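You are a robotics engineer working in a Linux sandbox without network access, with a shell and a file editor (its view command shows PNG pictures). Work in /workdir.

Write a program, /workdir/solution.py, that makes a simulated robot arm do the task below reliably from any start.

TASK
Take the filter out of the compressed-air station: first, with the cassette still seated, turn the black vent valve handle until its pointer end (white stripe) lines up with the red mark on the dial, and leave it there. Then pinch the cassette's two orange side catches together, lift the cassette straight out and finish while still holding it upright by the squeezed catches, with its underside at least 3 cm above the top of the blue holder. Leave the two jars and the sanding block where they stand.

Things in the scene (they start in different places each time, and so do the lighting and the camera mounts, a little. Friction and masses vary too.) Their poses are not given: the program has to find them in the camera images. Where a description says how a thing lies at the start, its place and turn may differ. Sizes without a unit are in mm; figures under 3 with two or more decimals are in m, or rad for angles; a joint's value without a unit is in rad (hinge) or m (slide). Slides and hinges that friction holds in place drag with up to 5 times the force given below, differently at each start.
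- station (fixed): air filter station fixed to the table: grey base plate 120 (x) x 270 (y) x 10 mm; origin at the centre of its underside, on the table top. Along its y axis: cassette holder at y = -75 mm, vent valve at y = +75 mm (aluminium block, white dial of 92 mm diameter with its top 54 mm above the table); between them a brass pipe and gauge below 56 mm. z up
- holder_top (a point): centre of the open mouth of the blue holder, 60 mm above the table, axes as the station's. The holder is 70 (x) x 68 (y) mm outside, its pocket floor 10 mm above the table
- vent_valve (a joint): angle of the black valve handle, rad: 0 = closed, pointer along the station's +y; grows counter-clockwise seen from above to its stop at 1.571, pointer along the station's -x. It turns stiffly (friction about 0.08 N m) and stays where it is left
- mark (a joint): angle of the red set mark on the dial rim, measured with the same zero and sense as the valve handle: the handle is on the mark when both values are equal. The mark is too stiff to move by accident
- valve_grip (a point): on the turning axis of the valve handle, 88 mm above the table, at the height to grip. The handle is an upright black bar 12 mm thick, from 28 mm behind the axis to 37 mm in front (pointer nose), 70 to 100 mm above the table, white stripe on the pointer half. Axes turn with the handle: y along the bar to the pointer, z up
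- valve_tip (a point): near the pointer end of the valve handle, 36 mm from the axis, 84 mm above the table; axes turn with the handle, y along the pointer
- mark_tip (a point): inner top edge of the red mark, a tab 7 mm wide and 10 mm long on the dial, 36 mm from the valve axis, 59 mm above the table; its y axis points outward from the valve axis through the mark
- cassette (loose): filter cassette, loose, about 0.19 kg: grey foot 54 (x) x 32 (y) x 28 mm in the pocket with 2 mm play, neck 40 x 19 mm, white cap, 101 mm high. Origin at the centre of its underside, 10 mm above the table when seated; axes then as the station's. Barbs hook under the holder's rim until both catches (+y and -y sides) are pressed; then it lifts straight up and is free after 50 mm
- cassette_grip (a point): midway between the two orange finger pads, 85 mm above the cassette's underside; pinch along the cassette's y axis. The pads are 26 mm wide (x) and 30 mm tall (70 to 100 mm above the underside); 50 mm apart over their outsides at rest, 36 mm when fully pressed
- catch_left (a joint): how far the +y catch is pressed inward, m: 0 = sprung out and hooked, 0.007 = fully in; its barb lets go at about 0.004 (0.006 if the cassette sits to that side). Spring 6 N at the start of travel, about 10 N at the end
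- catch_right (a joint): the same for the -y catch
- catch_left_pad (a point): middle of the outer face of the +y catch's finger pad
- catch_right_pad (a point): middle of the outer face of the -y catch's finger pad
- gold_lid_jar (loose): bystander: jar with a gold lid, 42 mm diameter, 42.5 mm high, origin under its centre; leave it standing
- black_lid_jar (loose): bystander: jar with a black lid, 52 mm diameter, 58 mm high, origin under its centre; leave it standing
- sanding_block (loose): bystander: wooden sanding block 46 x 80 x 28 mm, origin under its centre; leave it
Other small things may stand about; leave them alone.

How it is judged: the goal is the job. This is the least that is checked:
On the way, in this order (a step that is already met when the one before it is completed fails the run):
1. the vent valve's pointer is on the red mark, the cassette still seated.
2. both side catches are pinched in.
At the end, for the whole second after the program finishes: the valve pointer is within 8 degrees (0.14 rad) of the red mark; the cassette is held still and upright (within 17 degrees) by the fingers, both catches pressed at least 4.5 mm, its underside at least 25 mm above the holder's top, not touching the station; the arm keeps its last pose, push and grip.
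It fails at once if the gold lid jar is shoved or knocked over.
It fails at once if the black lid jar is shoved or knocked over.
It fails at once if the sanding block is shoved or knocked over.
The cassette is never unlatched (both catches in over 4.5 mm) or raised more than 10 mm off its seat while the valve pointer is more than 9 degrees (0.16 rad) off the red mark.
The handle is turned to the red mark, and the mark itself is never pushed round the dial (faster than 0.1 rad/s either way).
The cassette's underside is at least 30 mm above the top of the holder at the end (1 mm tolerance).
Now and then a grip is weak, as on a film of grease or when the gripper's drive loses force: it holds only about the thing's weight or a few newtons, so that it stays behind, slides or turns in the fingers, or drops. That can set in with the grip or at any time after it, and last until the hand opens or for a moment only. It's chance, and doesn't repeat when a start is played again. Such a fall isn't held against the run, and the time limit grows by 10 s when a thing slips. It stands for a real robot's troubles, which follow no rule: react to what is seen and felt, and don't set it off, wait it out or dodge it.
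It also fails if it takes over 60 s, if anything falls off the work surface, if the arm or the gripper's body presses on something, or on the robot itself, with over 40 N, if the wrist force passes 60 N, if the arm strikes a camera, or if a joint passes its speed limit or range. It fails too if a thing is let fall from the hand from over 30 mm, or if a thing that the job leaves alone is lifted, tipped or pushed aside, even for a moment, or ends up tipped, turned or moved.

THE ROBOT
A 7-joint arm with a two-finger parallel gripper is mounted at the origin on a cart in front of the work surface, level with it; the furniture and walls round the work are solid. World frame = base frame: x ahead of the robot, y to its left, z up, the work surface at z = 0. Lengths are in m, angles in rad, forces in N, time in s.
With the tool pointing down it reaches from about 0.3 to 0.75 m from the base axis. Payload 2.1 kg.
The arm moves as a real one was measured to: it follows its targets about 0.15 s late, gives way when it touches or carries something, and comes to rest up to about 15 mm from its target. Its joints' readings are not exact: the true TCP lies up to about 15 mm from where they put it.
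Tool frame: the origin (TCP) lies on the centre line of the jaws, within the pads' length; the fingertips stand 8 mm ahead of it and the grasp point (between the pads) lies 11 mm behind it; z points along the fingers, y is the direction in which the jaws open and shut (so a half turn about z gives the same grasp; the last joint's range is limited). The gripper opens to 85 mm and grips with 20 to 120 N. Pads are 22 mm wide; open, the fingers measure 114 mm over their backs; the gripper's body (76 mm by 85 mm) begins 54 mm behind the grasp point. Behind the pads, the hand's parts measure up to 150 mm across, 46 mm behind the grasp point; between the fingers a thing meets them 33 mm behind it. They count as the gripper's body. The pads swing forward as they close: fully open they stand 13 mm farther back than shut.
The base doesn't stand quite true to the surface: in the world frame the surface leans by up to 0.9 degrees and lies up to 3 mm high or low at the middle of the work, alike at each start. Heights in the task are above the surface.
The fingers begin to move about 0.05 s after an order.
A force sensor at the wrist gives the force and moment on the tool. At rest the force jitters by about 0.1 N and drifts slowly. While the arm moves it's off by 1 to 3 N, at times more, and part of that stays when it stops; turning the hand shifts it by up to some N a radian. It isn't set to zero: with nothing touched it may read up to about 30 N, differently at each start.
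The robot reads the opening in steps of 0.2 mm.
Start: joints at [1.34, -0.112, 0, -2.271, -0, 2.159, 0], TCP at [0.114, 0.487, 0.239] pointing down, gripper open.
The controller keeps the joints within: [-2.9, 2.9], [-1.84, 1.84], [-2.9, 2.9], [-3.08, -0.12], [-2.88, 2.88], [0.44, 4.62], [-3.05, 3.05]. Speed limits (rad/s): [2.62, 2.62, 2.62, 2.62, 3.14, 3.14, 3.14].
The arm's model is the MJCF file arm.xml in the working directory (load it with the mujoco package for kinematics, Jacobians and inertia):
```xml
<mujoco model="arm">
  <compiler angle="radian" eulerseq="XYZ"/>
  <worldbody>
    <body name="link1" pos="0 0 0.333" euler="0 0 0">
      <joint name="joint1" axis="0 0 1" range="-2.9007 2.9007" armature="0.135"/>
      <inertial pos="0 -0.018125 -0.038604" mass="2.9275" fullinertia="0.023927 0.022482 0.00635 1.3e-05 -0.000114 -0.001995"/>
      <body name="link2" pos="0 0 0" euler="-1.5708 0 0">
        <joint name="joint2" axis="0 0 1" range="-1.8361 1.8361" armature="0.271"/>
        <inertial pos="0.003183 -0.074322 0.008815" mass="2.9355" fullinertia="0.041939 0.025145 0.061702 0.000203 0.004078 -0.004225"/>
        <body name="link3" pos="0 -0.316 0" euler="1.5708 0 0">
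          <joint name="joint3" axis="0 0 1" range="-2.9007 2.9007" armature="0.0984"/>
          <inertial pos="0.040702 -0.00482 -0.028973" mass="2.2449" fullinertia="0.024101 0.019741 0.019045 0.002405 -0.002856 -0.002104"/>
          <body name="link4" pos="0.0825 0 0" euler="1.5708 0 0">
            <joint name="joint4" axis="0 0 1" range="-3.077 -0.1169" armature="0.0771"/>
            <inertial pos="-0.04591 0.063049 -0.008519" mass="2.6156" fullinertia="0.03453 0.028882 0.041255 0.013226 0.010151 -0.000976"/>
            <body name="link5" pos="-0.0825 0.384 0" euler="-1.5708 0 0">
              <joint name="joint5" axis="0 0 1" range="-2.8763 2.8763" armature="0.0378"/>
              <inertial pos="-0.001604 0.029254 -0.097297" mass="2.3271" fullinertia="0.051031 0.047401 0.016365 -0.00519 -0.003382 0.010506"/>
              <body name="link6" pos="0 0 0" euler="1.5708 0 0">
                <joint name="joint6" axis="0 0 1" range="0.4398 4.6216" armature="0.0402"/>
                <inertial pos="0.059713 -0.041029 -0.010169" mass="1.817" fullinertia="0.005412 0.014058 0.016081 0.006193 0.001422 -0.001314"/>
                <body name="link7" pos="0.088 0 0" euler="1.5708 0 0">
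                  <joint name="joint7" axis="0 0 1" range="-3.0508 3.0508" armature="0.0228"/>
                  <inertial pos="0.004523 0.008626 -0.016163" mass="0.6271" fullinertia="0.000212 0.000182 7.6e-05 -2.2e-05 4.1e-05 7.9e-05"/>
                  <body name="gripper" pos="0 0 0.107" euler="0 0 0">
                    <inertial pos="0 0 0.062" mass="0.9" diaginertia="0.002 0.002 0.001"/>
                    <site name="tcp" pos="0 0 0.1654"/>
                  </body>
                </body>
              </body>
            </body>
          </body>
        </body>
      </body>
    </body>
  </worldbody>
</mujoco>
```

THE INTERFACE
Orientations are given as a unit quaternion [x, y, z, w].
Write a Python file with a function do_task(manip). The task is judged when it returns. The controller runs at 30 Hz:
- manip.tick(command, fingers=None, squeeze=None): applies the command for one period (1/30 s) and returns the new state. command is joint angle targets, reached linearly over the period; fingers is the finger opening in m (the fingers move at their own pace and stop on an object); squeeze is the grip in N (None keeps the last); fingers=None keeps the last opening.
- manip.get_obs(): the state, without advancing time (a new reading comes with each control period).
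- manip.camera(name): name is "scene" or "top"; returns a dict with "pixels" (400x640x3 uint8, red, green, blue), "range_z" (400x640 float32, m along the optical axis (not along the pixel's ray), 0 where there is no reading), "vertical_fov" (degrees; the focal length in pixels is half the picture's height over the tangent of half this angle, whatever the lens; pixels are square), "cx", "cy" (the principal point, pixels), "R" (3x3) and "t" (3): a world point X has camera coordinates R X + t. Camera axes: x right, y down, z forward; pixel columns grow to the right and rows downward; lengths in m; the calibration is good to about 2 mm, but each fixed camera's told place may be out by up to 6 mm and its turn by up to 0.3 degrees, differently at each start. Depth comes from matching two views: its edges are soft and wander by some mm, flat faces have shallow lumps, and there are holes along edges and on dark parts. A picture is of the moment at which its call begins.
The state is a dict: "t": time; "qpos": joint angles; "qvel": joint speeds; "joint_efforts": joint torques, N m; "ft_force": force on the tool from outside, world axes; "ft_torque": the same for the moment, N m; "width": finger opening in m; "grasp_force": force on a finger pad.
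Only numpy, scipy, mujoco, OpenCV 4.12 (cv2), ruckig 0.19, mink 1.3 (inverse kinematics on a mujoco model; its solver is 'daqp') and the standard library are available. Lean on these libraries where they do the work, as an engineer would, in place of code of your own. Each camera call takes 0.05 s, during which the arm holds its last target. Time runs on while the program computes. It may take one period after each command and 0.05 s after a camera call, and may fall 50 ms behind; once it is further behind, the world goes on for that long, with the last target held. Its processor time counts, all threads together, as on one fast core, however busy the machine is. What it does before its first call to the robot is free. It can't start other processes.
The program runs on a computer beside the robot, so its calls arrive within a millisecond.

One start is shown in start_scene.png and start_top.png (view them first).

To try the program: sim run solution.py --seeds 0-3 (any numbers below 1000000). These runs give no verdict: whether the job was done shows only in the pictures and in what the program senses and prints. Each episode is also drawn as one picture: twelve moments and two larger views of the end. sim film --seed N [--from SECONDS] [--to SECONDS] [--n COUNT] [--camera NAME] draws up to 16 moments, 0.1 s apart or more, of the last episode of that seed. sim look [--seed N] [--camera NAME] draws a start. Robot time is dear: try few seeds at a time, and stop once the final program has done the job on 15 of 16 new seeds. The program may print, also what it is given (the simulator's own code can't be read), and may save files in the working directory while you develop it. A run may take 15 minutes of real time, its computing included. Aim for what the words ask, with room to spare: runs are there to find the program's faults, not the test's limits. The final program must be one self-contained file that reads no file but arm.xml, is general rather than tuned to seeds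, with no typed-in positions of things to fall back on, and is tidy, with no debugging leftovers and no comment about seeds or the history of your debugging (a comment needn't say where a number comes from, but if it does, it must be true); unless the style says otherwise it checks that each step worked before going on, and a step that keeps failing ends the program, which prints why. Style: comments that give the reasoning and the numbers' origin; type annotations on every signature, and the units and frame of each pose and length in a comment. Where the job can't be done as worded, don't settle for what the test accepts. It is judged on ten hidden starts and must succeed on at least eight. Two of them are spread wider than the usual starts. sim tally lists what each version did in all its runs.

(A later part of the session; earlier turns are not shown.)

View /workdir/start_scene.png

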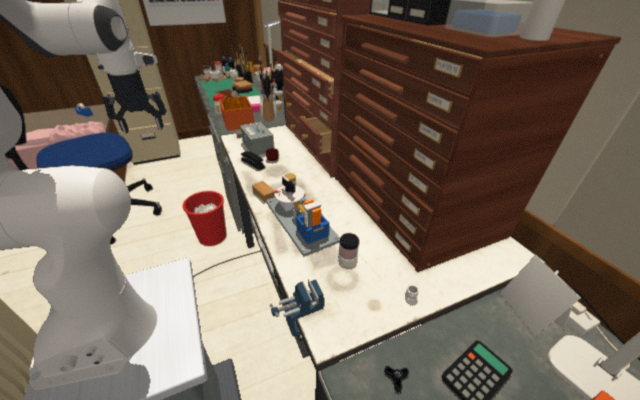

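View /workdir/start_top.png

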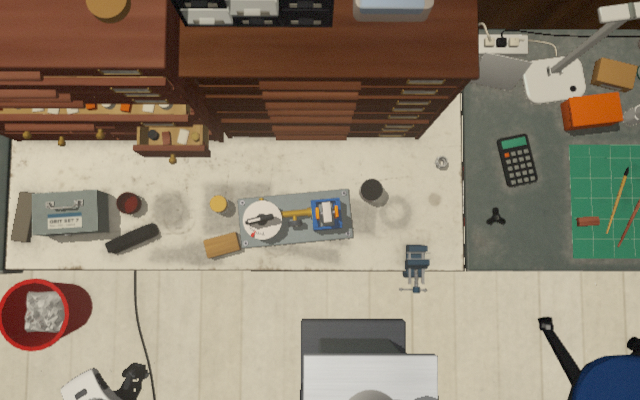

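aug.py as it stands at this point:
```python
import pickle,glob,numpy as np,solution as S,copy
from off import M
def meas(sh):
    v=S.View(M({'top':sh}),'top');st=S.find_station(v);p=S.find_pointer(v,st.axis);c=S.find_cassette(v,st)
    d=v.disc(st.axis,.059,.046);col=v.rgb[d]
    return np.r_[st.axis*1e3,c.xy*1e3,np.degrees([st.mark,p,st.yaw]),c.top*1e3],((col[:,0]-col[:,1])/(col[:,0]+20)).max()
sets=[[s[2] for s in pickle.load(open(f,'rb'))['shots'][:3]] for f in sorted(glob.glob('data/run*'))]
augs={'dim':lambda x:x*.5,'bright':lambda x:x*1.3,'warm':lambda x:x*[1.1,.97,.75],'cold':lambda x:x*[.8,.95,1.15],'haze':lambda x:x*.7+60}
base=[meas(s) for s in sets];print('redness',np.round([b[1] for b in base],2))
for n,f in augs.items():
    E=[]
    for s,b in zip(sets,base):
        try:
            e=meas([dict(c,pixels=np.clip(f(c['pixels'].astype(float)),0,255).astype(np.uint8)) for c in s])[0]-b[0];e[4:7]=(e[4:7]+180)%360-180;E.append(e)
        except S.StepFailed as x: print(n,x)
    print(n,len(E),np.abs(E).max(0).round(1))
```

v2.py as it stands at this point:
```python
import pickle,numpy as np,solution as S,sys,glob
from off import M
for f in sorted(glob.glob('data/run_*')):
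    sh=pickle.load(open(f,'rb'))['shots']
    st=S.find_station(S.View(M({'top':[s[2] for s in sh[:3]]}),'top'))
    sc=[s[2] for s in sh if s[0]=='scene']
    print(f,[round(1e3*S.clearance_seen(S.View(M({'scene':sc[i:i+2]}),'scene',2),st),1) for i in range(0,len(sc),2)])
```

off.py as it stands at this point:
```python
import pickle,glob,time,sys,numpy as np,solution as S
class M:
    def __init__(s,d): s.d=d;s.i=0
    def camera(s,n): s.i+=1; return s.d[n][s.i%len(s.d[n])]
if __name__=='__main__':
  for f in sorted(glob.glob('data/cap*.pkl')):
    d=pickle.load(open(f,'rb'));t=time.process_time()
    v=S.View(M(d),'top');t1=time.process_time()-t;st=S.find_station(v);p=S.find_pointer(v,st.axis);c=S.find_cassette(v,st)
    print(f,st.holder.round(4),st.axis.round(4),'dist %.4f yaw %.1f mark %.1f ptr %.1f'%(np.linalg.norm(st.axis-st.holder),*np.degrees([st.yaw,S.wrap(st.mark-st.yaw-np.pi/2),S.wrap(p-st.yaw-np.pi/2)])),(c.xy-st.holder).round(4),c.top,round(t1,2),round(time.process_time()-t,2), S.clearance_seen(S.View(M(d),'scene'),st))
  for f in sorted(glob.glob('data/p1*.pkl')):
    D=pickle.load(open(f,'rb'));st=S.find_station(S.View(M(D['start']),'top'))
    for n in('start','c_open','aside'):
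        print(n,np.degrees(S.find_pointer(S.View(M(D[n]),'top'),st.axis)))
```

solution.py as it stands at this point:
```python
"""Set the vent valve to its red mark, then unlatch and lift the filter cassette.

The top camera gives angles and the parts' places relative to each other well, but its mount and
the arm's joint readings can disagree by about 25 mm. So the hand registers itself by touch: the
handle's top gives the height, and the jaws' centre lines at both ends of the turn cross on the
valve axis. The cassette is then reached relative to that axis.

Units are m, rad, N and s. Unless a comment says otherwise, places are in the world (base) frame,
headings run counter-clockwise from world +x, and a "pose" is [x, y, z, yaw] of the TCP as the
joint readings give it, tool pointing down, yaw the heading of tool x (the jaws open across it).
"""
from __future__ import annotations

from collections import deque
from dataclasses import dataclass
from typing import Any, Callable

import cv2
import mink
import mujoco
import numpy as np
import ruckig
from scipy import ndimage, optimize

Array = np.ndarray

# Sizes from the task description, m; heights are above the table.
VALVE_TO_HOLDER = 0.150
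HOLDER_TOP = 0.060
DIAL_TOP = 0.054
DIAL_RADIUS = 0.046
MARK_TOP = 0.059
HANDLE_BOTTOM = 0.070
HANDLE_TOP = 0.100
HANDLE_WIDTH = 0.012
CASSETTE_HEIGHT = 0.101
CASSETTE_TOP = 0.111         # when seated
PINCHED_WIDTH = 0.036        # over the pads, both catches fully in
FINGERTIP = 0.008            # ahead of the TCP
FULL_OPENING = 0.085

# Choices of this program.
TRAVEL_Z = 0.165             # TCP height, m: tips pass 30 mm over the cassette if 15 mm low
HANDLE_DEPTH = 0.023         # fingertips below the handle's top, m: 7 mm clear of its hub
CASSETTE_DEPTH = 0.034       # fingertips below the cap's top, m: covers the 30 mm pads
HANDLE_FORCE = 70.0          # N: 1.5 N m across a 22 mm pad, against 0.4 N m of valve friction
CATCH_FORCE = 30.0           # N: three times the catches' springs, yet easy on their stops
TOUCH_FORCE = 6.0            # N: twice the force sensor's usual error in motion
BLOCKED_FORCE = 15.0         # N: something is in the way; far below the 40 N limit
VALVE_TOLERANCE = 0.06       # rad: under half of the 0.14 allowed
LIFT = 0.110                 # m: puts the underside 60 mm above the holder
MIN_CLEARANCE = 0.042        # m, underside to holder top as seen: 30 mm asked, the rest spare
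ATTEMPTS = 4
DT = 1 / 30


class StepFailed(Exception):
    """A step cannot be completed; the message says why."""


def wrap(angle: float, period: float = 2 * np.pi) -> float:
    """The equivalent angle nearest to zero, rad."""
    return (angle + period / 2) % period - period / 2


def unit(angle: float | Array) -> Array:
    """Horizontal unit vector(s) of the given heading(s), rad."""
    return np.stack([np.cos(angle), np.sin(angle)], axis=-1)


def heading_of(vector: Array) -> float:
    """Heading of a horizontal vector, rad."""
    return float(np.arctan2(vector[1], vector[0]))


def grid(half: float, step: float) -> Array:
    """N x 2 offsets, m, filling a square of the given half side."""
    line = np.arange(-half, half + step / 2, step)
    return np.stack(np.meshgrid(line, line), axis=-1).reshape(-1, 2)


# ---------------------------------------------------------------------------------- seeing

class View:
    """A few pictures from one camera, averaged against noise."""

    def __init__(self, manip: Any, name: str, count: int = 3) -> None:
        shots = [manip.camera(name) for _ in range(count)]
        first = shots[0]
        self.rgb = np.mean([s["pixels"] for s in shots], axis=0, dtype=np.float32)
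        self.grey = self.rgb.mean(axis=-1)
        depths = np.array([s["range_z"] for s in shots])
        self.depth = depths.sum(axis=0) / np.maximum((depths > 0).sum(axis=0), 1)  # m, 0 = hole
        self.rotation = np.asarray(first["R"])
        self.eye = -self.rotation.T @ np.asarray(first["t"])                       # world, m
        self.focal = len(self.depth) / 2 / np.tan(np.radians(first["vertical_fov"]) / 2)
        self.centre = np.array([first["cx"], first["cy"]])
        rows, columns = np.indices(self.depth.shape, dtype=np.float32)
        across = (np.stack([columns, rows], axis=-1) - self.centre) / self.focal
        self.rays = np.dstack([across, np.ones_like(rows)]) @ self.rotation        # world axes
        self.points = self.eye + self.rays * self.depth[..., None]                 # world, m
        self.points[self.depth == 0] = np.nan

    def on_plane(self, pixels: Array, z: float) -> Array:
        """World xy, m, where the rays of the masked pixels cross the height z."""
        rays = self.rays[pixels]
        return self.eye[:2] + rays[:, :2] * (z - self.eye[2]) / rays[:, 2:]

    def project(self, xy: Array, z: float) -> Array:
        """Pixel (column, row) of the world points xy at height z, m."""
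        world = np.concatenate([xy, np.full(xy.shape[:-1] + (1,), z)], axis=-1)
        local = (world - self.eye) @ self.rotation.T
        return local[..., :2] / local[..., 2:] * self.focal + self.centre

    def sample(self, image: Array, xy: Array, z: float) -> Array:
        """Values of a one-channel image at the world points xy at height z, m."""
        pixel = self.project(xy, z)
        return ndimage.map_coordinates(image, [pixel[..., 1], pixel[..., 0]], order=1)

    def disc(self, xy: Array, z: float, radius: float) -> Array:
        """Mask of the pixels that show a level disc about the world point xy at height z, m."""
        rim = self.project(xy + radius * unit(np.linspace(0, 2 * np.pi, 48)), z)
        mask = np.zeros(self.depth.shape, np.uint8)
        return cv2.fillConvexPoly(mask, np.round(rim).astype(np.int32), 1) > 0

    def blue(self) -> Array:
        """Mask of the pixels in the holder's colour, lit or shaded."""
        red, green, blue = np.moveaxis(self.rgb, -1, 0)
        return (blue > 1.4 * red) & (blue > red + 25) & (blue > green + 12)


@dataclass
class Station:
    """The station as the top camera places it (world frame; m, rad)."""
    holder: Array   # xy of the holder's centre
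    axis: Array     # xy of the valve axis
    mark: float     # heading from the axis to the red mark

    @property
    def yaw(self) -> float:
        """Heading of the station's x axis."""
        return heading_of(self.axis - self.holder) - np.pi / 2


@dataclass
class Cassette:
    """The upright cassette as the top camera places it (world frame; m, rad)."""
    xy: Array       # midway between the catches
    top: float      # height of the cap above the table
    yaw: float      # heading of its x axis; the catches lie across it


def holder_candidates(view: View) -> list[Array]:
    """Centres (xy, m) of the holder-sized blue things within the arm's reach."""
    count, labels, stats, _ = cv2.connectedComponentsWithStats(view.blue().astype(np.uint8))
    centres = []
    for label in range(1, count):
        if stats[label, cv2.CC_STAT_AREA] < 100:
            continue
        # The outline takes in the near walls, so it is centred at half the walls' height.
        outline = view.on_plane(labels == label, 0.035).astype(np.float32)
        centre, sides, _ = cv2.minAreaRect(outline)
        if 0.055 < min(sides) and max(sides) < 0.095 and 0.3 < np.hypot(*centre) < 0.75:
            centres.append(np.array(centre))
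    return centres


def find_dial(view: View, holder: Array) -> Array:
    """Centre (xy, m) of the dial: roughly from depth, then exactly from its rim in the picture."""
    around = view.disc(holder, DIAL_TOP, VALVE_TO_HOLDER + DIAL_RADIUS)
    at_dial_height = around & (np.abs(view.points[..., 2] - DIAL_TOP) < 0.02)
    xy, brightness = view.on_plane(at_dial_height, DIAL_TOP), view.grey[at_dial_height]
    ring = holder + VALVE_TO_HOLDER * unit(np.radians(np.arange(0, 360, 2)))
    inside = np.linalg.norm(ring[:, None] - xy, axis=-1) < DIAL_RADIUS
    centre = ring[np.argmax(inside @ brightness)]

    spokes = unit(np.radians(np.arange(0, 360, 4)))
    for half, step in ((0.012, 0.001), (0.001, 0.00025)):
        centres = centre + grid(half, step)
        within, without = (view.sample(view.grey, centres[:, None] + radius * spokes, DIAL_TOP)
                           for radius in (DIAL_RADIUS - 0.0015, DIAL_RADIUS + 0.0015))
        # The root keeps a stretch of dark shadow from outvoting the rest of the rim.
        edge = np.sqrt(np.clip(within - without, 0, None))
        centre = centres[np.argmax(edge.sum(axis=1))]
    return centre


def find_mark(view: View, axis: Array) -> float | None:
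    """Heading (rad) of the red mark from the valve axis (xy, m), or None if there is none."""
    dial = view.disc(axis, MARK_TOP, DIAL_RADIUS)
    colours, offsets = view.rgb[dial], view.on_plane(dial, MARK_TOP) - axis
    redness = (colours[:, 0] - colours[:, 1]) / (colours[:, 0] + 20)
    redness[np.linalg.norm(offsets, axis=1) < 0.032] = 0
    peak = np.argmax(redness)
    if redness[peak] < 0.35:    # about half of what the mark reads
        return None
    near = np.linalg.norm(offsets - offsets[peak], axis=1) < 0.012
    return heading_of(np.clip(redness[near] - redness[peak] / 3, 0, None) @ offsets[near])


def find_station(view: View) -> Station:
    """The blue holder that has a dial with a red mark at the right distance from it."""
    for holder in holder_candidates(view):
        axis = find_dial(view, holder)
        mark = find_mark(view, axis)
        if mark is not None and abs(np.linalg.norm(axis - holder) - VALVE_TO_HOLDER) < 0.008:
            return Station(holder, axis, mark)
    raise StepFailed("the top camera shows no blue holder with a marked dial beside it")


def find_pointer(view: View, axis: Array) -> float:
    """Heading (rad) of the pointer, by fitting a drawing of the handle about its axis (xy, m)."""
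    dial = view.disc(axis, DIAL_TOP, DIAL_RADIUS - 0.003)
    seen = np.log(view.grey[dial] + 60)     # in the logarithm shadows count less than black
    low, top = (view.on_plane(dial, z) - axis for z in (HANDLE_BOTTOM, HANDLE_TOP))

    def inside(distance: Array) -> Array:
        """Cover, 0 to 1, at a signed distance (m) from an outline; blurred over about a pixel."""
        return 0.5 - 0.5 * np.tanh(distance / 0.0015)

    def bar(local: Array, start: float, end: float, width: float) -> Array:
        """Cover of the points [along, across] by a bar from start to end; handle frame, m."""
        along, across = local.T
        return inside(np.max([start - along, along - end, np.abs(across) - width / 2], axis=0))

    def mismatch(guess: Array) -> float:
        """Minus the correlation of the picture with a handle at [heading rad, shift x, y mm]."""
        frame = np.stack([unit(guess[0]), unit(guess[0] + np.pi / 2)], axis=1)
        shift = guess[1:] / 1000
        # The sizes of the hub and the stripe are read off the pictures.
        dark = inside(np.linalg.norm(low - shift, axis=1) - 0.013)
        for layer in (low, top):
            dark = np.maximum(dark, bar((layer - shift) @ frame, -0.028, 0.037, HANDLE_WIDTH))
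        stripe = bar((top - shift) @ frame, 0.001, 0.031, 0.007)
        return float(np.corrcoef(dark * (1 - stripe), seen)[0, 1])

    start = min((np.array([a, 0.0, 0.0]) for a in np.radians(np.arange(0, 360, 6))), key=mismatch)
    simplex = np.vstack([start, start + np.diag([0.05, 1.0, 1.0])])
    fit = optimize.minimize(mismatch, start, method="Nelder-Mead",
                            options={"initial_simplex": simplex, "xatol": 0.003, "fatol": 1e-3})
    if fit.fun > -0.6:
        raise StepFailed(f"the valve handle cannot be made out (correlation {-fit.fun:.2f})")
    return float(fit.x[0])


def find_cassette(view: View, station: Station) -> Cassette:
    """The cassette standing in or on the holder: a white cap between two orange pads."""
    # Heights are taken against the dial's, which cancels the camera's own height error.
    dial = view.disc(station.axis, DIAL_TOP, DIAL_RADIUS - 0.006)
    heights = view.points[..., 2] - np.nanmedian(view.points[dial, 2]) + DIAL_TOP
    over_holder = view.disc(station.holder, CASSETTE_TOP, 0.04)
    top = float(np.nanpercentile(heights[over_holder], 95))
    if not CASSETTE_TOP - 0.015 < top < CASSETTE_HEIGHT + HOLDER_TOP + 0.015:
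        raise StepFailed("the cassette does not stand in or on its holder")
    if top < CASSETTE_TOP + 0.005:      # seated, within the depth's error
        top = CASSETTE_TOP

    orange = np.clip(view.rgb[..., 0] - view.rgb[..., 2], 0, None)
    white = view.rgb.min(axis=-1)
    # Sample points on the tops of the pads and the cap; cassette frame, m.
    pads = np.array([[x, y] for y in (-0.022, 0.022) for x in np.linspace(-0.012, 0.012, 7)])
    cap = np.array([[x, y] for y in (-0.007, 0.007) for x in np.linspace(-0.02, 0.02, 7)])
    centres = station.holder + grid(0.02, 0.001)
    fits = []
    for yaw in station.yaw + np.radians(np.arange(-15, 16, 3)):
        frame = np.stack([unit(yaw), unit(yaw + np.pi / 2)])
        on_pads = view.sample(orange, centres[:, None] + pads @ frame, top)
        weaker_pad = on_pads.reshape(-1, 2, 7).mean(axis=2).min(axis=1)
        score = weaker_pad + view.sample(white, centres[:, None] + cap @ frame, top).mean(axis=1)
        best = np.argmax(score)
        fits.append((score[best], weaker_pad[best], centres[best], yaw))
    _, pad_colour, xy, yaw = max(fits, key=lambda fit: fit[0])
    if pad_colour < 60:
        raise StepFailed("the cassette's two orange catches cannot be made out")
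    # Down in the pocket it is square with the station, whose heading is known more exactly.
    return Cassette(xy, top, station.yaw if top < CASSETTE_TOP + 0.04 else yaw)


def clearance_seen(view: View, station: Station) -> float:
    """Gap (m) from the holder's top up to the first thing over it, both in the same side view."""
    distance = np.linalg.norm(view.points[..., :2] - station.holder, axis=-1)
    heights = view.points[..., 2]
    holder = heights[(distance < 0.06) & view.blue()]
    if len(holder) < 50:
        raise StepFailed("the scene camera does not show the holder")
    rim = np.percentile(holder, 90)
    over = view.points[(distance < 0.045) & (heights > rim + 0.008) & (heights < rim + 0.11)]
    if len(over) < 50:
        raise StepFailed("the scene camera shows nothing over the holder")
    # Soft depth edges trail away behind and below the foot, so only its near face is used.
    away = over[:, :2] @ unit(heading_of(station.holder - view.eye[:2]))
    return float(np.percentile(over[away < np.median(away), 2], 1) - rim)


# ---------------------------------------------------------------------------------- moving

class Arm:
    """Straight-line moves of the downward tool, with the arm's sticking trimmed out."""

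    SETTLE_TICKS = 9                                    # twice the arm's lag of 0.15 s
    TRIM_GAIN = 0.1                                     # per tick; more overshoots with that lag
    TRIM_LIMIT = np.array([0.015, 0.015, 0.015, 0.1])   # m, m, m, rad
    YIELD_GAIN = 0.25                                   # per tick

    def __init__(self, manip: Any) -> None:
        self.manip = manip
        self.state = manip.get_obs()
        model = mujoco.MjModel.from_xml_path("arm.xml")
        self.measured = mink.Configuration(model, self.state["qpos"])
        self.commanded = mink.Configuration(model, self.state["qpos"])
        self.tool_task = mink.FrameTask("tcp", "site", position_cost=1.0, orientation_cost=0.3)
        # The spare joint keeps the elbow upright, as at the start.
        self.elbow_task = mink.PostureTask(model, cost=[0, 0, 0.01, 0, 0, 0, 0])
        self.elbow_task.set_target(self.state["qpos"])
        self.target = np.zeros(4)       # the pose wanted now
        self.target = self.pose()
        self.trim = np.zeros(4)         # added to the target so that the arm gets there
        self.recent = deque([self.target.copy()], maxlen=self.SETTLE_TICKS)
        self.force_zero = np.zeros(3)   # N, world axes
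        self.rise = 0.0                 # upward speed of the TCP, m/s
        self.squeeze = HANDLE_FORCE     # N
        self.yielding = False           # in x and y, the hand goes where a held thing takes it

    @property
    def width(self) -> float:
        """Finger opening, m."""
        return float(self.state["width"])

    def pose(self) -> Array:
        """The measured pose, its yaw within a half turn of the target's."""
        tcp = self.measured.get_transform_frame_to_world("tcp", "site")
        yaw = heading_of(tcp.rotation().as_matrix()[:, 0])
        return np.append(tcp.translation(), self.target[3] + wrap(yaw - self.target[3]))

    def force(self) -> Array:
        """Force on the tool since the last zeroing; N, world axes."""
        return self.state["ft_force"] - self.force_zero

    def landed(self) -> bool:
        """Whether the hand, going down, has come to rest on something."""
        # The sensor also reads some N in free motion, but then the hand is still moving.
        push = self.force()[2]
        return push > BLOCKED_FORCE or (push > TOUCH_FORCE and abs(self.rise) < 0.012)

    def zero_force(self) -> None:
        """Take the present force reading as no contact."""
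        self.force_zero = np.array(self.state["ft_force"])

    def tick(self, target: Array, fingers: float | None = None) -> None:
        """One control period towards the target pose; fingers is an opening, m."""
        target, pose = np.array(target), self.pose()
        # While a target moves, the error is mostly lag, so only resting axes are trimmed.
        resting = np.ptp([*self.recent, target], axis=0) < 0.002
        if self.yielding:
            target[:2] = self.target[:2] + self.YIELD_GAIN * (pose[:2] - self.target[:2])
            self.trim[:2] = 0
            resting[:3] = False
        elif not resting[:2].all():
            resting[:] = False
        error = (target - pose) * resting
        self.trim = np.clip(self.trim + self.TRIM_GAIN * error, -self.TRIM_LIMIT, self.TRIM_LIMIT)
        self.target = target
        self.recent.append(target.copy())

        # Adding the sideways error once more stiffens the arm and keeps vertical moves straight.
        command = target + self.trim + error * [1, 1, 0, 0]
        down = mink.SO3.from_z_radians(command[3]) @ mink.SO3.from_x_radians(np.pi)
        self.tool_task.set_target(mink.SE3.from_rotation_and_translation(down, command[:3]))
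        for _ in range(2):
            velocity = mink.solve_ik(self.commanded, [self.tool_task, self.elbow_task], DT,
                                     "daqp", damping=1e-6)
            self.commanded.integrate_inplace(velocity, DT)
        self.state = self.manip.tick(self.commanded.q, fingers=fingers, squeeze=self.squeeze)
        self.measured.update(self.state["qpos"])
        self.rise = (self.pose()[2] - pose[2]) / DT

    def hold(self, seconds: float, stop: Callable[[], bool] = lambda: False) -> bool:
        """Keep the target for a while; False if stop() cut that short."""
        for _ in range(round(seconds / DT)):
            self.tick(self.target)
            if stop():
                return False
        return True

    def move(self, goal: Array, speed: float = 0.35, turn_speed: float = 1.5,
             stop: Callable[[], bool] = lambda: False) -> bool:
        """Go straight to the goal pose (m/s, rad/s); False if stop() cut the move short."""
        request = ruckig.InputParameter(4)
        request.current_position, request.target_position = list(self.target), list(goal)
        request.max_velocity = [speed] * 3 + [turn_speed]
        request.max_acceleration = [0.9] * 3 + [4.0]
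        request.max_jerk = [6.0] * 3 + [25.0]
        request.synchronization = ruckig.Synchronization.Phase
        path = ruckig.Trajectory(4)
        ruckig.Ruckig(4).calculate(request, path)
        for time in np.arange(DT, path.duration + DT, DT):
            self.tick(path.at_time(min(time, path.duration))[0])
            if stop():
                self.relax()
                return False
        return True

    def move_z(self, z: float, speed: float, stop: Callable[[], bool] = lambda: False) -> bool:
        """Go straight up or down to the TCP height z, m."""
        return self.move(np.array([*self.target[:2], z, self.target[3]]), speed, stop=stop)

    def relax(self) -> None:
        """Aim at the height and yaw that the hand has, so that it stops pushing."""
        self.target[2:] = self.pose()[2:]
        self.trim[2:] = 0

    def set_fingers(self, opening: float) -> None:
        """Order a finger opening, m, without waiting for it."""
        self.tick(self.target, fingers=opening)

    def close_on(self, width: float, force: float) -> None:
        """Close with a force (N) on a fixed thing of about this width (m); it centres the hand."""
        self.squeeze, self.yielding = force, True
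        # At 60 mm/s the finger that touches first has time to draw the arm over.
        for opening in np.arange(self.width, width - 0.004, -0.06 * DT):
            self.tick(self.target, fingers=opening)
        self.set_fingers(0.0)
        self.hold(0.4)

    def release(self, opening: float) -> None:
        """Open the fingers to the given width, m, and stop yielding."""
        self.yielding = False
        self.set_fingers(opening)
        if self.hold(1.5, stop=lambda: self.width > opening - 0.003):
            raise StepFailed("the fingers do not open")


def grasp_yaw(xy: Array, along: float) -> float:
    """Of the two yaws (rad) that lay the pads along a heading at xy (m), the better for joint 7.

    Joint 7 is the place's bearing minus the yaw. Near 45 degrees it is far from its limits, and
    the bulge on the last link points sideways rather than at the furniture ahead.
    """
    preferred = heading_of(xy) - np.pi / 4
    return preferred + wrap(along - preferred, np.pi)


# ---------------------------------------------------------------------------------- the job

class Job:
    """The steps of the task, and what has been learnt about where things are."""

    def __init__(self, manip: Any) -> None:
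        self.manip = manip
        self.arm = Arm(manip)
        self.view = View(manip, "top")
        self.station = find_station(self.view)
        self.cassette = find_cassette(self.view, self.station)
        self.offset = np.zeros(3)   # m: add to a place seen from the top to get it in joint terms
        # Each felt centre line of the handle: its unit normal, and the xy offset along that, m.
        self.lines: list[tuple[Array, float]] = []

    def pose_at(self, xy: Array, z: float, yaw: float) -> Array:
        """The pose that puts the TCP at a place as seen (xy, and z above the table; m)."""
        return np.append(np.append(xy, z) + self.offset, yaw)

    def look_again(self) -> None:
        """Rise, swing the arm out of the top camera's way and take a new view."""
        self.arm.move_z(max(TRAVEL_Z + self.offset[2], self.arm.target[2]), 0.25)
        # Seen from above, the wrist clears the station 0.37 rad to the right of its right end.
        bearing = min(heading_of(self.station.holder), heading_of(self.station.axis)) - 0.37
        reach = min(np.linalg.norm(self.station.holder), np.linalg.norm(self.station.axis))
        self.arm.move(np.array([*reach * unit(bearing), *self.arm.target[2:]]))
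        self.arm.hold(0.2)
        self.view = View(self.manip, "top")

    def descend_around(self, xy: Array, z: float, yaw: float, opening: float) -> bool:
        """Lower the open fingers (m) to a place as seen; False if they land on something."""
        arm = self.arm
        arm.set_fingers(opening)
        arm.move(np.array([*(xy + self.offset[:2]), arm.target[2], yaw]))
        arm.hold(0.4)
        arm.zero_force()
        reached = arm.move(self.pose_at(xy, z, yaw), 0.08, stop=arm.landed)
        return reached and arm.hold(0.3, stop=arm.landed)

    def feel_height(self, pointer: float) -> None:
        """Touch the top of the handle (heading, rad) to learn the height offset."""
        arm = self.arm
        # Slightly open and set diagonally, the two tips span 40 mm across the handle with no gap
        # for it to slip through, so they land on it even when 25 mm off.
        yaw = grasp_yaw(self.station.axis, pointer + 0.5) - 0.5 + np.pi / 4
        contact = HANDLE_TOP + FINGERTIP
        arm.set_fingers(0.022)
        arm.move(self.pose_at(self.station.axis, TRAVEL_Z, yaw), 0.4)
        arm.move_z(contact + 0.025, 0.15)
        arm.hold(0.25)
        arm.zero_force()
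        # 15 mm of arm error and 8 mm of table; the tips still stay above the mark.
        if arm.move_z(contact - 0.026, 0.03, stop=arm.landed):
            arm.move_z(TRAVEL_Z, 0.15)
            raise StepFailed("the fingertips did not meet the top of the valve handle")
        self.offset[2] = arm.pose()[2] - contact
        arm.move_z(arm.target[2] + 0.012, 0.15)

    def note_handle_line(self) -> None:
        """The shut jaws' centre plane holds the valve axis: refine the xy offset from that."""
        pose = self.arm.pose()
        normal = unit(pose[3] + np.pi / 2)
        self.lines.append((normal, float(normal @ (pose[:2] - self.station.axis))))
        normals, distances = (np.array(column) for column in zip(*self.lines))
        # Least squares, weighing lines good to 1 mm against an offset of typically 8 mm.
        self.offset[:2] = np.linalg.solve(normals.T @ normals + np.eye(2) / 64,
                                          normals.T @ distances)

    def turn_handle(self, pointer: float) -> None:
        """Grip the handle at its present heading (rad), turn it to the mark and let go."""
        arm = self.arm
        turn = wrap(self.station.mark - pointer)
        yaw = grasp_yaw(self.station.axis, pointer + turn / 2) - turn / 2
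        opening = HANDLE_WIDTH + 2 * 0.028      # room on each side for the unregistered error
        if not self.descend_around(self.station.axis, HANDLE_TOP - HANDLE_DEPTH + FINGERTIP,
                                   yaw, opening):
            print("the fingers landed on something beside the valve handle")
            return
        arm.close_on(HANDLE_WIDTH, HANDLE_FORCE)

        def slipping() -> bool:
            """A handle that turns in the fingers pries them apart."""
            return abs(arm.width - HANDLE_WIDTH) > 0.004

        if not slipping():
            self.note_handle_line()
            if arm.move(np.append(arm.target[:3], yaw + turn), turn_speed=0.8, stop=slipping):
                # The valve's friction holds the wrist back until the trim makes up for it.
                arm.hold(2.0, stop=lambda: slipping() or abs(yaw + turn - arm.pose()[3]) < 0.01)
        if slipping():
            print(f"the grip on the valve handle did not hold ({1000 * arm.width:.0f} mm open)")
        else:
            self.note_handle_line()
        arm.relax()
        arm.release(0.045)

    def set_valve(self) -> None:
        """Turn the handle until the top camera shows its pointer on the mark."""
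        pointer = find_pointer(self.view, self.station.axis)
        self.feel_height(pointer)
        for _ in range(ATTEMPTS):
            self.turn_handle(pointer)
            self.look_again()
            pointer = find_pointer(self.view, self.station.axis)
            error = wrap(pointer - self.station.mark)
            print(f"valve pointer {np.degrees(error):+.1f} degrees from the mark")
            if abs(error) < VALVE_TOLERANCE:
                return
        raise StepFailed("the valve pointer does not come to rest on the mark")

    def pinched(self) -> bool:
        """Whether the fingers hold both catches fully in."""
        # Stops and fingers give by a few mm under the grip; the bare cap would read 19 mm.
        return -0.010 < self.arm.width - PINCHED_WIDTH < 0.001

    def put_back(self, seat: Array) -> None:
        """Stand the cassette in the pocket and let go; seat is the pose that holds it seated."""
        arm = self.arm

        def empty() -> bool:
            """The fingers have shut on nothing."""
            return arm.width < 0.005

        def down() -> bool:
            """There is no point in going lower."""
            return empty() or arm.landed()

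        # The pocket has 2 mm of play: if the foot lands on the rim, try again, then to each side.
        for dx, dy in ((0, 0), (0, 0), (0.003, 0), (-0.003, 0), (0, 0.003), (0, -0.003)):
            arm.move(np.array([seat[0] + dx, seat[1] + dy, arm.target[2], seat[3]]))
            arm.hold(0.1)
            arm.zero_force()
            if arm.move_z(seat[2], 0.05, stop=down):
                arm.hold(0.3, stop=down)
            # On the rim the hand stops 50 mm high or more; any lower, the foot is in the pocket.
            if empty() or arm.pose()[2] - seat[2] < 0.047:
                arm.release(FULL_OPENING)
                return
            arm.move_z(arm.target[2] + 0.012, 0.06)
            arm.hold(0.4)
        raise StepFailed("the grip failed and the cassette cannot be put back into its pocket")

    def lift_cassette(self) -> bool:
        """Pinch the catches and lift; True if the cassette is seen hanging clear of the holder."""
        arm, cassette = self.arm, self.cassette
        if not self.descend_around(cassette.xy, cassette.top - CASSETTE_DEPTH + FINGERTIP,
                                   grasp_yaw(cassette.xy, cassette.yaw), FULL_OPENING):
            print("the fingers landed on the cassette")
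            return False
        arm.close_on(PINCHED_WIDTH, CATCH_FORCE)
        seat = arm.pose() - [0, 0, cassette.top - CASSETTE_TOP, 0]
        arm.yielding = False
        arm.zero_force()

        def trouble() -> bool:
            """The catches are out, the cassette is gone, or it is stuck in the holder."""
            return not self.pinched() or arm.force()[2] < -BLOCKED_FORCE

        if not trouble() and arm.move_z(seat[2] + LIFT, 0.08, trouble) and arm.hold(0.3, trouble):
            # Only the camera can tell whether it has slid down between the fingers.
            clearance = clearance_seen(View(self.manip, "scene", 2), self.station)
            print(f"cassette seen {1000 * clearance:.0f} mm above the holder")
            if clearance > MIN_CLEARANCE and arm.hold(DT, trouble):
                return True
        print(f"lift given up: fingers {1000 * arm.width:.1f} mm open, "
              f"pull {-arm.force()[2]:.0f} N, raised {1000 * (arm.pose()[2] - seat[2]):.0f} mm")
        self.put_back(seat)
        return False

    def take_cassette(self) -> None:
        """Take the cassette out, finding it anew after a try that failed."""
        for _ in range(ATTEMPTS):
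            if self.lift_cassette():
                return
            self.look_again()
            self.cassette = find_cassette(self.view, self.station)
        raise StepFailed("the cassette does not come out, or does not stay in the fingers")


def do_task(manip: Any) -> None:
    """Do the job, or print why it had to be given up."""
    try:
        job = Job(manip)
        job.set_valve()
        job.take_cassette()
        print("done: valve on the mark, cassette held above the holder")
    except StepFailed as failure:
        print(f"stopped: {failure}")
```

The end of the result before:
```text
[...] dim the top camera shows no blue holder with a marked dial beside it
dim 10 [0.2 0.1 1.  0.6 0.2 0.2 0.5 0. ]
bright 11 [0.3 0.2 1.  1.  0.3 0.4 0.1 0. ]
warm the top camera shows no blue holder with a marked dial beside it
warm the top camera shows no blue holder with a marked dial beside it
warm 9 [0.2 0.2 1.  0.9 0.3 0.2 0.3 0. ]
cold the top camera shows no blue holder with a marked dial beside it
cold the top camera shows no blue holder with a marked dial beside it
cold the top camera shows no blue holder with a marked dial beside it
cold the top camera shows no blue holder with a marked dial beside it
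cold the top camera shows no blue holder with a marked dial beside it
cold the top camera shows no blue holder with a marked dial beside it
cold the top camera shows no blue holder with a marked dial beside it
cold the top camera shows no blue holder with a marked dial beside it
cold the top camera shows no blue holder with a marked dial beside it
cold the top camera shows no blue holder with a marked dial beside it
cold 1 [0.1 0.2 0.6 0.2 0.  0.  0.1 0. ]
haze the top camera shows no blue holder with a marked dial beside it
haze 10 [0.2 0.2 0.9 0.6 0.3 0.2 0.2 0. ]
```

```bash
cd /workdir; python - <<'E'
s=open('solution.py').read()
def rep(a,b,n=1):
    global s
    assert s.count(a)==n,(a,s.count(a)); s=s.replace(a,b)
rep('''        self.rgb = np.mean([s["pixels"] for s in shots], axis=0, dtype=np.float32)
        self.grey = self.rgb.mean(axis=-1)
''','')
rep('''        self.points[self.depth == 0] = np.nan
''','''        self.points[self.depth == 0] = np.nan
        # The lighting varies, so colours are scaled to make the whitish bench a neutral 220.
        rgb = np.mean([s["pixels"] for s in shots], axis=0, dtype=np.float32)
        bench = (np.abs(self.points[..., 2]) < 0.015) & in_reach(self.points[..., :2])
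        self.rgb = rgb * (220 / np.percentile(rgb[bench], 75, axis=0))
        self.grey = self.rgb.mean(axis=-1)
''')
rep('''def grid(''','''def in_reach(xy: Array) -> Array:
    """Whether the downward tool reaches the world point(s) xy, m."""
    radius = np.linalg.norm(xy, axis=-1)
    return (radius > 0.3) & (radius < 0.75)


def grid(''')
rep('''    count, labels, stats, _ = cv2.connectedComponentsWithStats(view.blue().astype(np.uint8))
''','''    # Closing joins the parts of the rim that the cassette or a deep shadow cuts apart.
    blue = cv2.morphologyEx(view.blue().astype(np.uint8), cv2.MORPH_CLOSE, np.ones((7, 7)))
    count, labels, stats, _ = cv2.connectedComponentsWithStats(blue)
''')
rep("and 0.3 < np.hypot(*centre) < 0.75:","and in_reach(np.array(centre)):")
rep("(blue > 1.4 * red) & (blue > red + 25) & (blue > green + 12)","(blue > 1.3 * red) & (blue > red + 22) & (blue > green + 10)")
rep("if redness[peak] < 0.35:    # about half of what the mark reads","if redness[peak] < 0.28:    # about half of what the mark reads")
open('solution.py','w').write(s)
E
python aug.py; python v2.py; python off.py
```

```bash
cd /workdir; mk(){ cat solution.py wrap.txt inj.txt > $1; echo "VALVE,H,W,N=$2" >> $1; }
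mk i3.py "0,.03,.056,8"; mk i4.py "0,.05,.056,14"; sim run i3.py --seeds 10;  sim run i4.py --seeds 11
```

```text
redness [0.67 0.65 0.55 0.72 0.69 0.66 0.64 0.57 0.8  0.73 0.68]
dim 11 [0.3 0.2 1.2 1.  0.2 0.  0.1 0. ]
bright 11 [0.3 0.2 0.4 1.  0.4 0.2 0.2 0. ]
warm 11 [0.1 0.2 1.2 1.  0.3 0.  0.1 0. ]
cold 11 [0.3 0.1 1.  1.  0.2 0.1 0.1 0. ]
haze 11 [0.2 0.2 1.1 0.9 0.2 0.3 0.3 0. ]
data/run_06949.pkl [51.2]
data/run_11185.pkl [57.9]
data/run_22336.pkl [58.5]
data/run_50359.pkl []
data/run_54457.pkl []
data/run_65819.pkl [64.4]
data/run_69651.pkl [62.6]
data/run_72054.pkl []
data/run_80815.pkl [43.8, 42.5, 40.8]
data/run_92344.pkl [51.4, 51.6, 54.0]
data/run_98623.pkl [45.8, 49.2, 47.6]
data/cap0.pkl [0.4983 0.109 ] [0.4725 0.2585] dist 0.1517 yaw 9.8 mark 70.1 ptr 8.1 [-0.001  0.001] 0.111 0.03 0.14 0.008981319166216625
data/cap1.pkl [0.5042 0.0551] [0.4638 0.2002] dist 0.1507 yaw 15.5 mark 48.8 ptr 15.1 [0.    0.001] 0.111 0.03 0.4 0.009052627699987527
data/cap2.pkl [0.5351 0.0122] [0.4925 0.1574] dist 0.1513 yaw 16.4 mark 75.5 ptr 6.7 [-0.001  0.001] 0.111 0.02 0.35 0.008690845115615145
data/cap3.pkl [0.4593 0.0714] [0.4953 0.2184] dist 0.1514 yaw -13.8 mark 59.3 ptr 5.9 [-0.001  0.002] 0.111 0.02 0.34 0.008549577378172975
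data/cap4.pkl [ 0.5424 -0.002 ] [0.5608 0.1472] dist 0.1503 yaw -7.0 mark 48.0 ptr 9.8 [-0.001  0.002] 0.111 0.02 0.33 0.00890278966067265
data/cap5.pkl [0.4873 0.0782] [0.5243 0.2238] dist 0.1502 yaw -14.3 mark 77.4 ptr 12.5 [-0.001  0.002] 0.111 0.02 0.11 0.008994067702772786
start 120.82037194152116
c_open 120.30702228683593
aside 120.53232126916146
start 113.0539743745448
c_open 111.44523740208729
aside 113.05751542970218
```

```text
seed 10: ran (43.95 s, 0.37 s of it while the program computed)
  peaks (forces smoothed over 0.04 s; joint_speed as a share of its limit): {'wrist_N': 13.28, 'joint_speed': 0.43}
  printed:
    Station(holder=array([ 0.50200313, -0.00559128]), axis=array([0.53255036, 0.14212988]), mark=2.648314024823127) Cassette(xy=array([ 0.50100313, -0.00359128]), top=0.111, yaw=-0.20391558767889784)
      [4.6] feel_height -> None off [0.  0.  8.5] pose [ 0.5352  0.1429  0.12   -0.9272] w 22.0 F [-0.  -0.3  0.1]
      [7.1] descend_around -> True off [0.  0.  8.5] pose [ 0.5321  0.142   0.0948 -1.7123] w 67.9 F [ 0.1 -0.1  0.2]
      [8.5] note_handle_line -> None off [11.2 -1.7  8.5] pose [ 0.5439  0.1404  0.0963 -1.7202] w 10.6 F [ 0.2 -1.7  2.3]
      [10.9] note_handle_line -> None off [11.1 -2.1  8.5] pose [ 0.5435  0.1401  0.0963 -0.503 ] w 10.6 F [-4.4 -0.1  5.7]
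      [13.7] look_again -> None off [11.1 -2.1  8.5] pose [ 0.4587 -0.1865  0.1719 -0.5295] w 45.0 F [-1.   2.4  0.2]
    valve pointer -0.3 degrees from the mark
      [16.9] descend_around -> True off [11.1 -2.1  8.5] pose [ 0.5129 -0.0058  0.0907 -0.2046] w 85.1 F [-0.1  0.   0.1]
    INJECT 19.0333
    lift given up: fingers 38.4 mm open, pull 3 N, raised 39 mm
      [20.0] put_back -> None off [11.1 -2.1  8.5] pose [ 0.5135 -0.0076  0.1362 -0.2066] w 84.2 F [ 2.1  2.1 -3.4]
      [20.0] lift_cassette -> False off [11.1 -2.1  8.5] pose [ 0.5135 -0.0076  0.1362 -0.2066] w 84.2 F [ 2.1  2.1 -3.4]
      [21.9] look_again -> None off [11.1 -2.1  8.5] pose [ 0.4661 -0.1889  0.1705 -0.2385] w 85.1 F [ 2.3  2.6 -3.6]
      [24.8] descend_around -> True off [11.1 -2.1  8.5] pose [ 0.5126 -0.0186  0.115  -0.206 ] w 85.1 F [-0.6  0.5 -0.3]
    lift given up: fingers 37.3 mm open, pull -0 N, raised 23 mm
      [27.2] put_back -> None off [11.1 -2.1  8.5] pose [ 0.5122 -0.0211  0.1153 -0.2104] w 84.5 F [ 2.   0.5 -3.6]
      [27.2] lift_cassette -> False off [11.1 -2.1  8.5] pose [ 0.5122 -0.0211  0.1153 -0.2104] w 84.5 F [ 2.   0.5 -3.6]
      [29.1] look_again -> None off [11.1 -2.1  8.5] pose [ 0.466  -0.1875  0.1701 -0.2264] w 85.1 F [ 2.4  1.  -3.9]
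      [32.1] descend_around -> True off [11.1 -2.1  8.5] pose [ 0.5147 -0.0205  0.1149 -0.2065] w 85.1 F [-1.   0.2 -0.7]
    lift given up: fingers 37.0 mm open, pull -0 N, raised 23 mm
      [34.5] put_back -> None off [11.1 -2.1  8.5] pose [ 0.514  -0.0226  0.1151 -0.2104] w 84.3 F [ 2.5  0.2 -3.6]
      [34.5] lift_cassette -> False off [11.1 -2.1  8.5] pose [ 0.514  -0.0226  0.1151 -0.2104] w 84.3 F [ 2.5  0.2 -3.6]
      [36.4] look_again -> None off [11.1 -2.1  8.5] pose [ 0.4663 -0.1876  0.1703 -0.2259] w 85.1 F [ 3.   0.2 -4.3]
      [39.5] descend_around -> True off [11.1 -2.1  8.5] pose [ 0.5156 -0.0085  0.1091 -0.2065] w 85.1 F [-0.2  1.  -1.4]
    cassette seen 57 mm above the holder
      [42.6] lift_cassette -> True off [11.1 -2.1  8.5] pose [ 0.5132 -0.0089  0.1988 -0.2068] w 32.3 F [ 0.5 -0.4 -0.4]
    done: valve on the mark, cassette held above the holder
    log 72054
seed 10 drawn, picture: /workdir/pics/film_21_10.png
1 run
seed 11: ran (23.09 s, 0.21 s of it while the program computed)
  peaks (forces smoothed over 0.04 s; joint_speed as a share of its limit): {'wrist_N': 10.32, 'joint_speed': 0.43}
  printed:
    Station(holder=array([0.51668197, 0.1426658 ]), axis=array([0.499056  , 0.29120601]), mark=2.36509083571052) Cassette(xy=array([0.51668197, 0.1426658 ]), top=0.111, yaw=0.11810895955610601)
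      [4.2] feel_height -> None off [0.  0.  9.7] pose [ 0.5014  0.2928  0.1214 -0.386 ] w 22.0 F [-0.1  0.8 -0.6]
      [6.7] descend_around -> True off [0.  0.  9.7] pose [ 0.4988  0.291   0.096  -1.1713] w 67.9 F [-0.   0.9  0.1]
      [8.2] note_handle_line -> None off [16.8  7.   9.7] pose [ 0.516   0.2987  0.0993 -1.1746] w 10.4 F [ 1.2 -0.8  1.6]
      [9.6] note_handle_line -> None off [17.5  5.1  9.7] pose [ 0.5149  0.2979  0.0992 -0.7853] w 10.4 F [-3.  -2.7  6.4]
      [12.5] look_again -> None off [17.5  5.1  9.7] pose [ 0.5262 -0.0554  0.1729 -0.8134] w 45.0 F [-0.6  0.6  0.1]
    valve pointer -0.5 degrees from the mark
      [15.8] descend_around -> True off [17.5  5.1  9.7] pose [0.535  0.1479 0.0925 0.1196] w 85.1 F [ 0.1 -0.6  0.1]
    INJECT 18.175
    lift given up: fingers 38.4 mm open, pull 5 N, raised 61 mm
      [19.7] put_back -> None off [17.5  5.1  9.7] pose [0.539  0.1459 0.1331 0.1172] w 83.2 F [-0.6  0.2 -0.4]
      [19.7] lift_cassette -> False off [17.5  5.1  9.7] pose [0.539  0.1459 0.1331 0.1172] w 83.2 F [-0.6  0.2 -0.4]
      [21.6] look_again -> None off [17.5  5.1  9.7] pose [ 0.5324 -0.0546  0.176   0.1029] w 85.1 F [-0.9  0.8 -0.6]
    stopped: the cassette does not stand in or on its holder
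    log 08322
seed 11 drawn, picture: /workdir/pics/film_22_11.png
1 run
```

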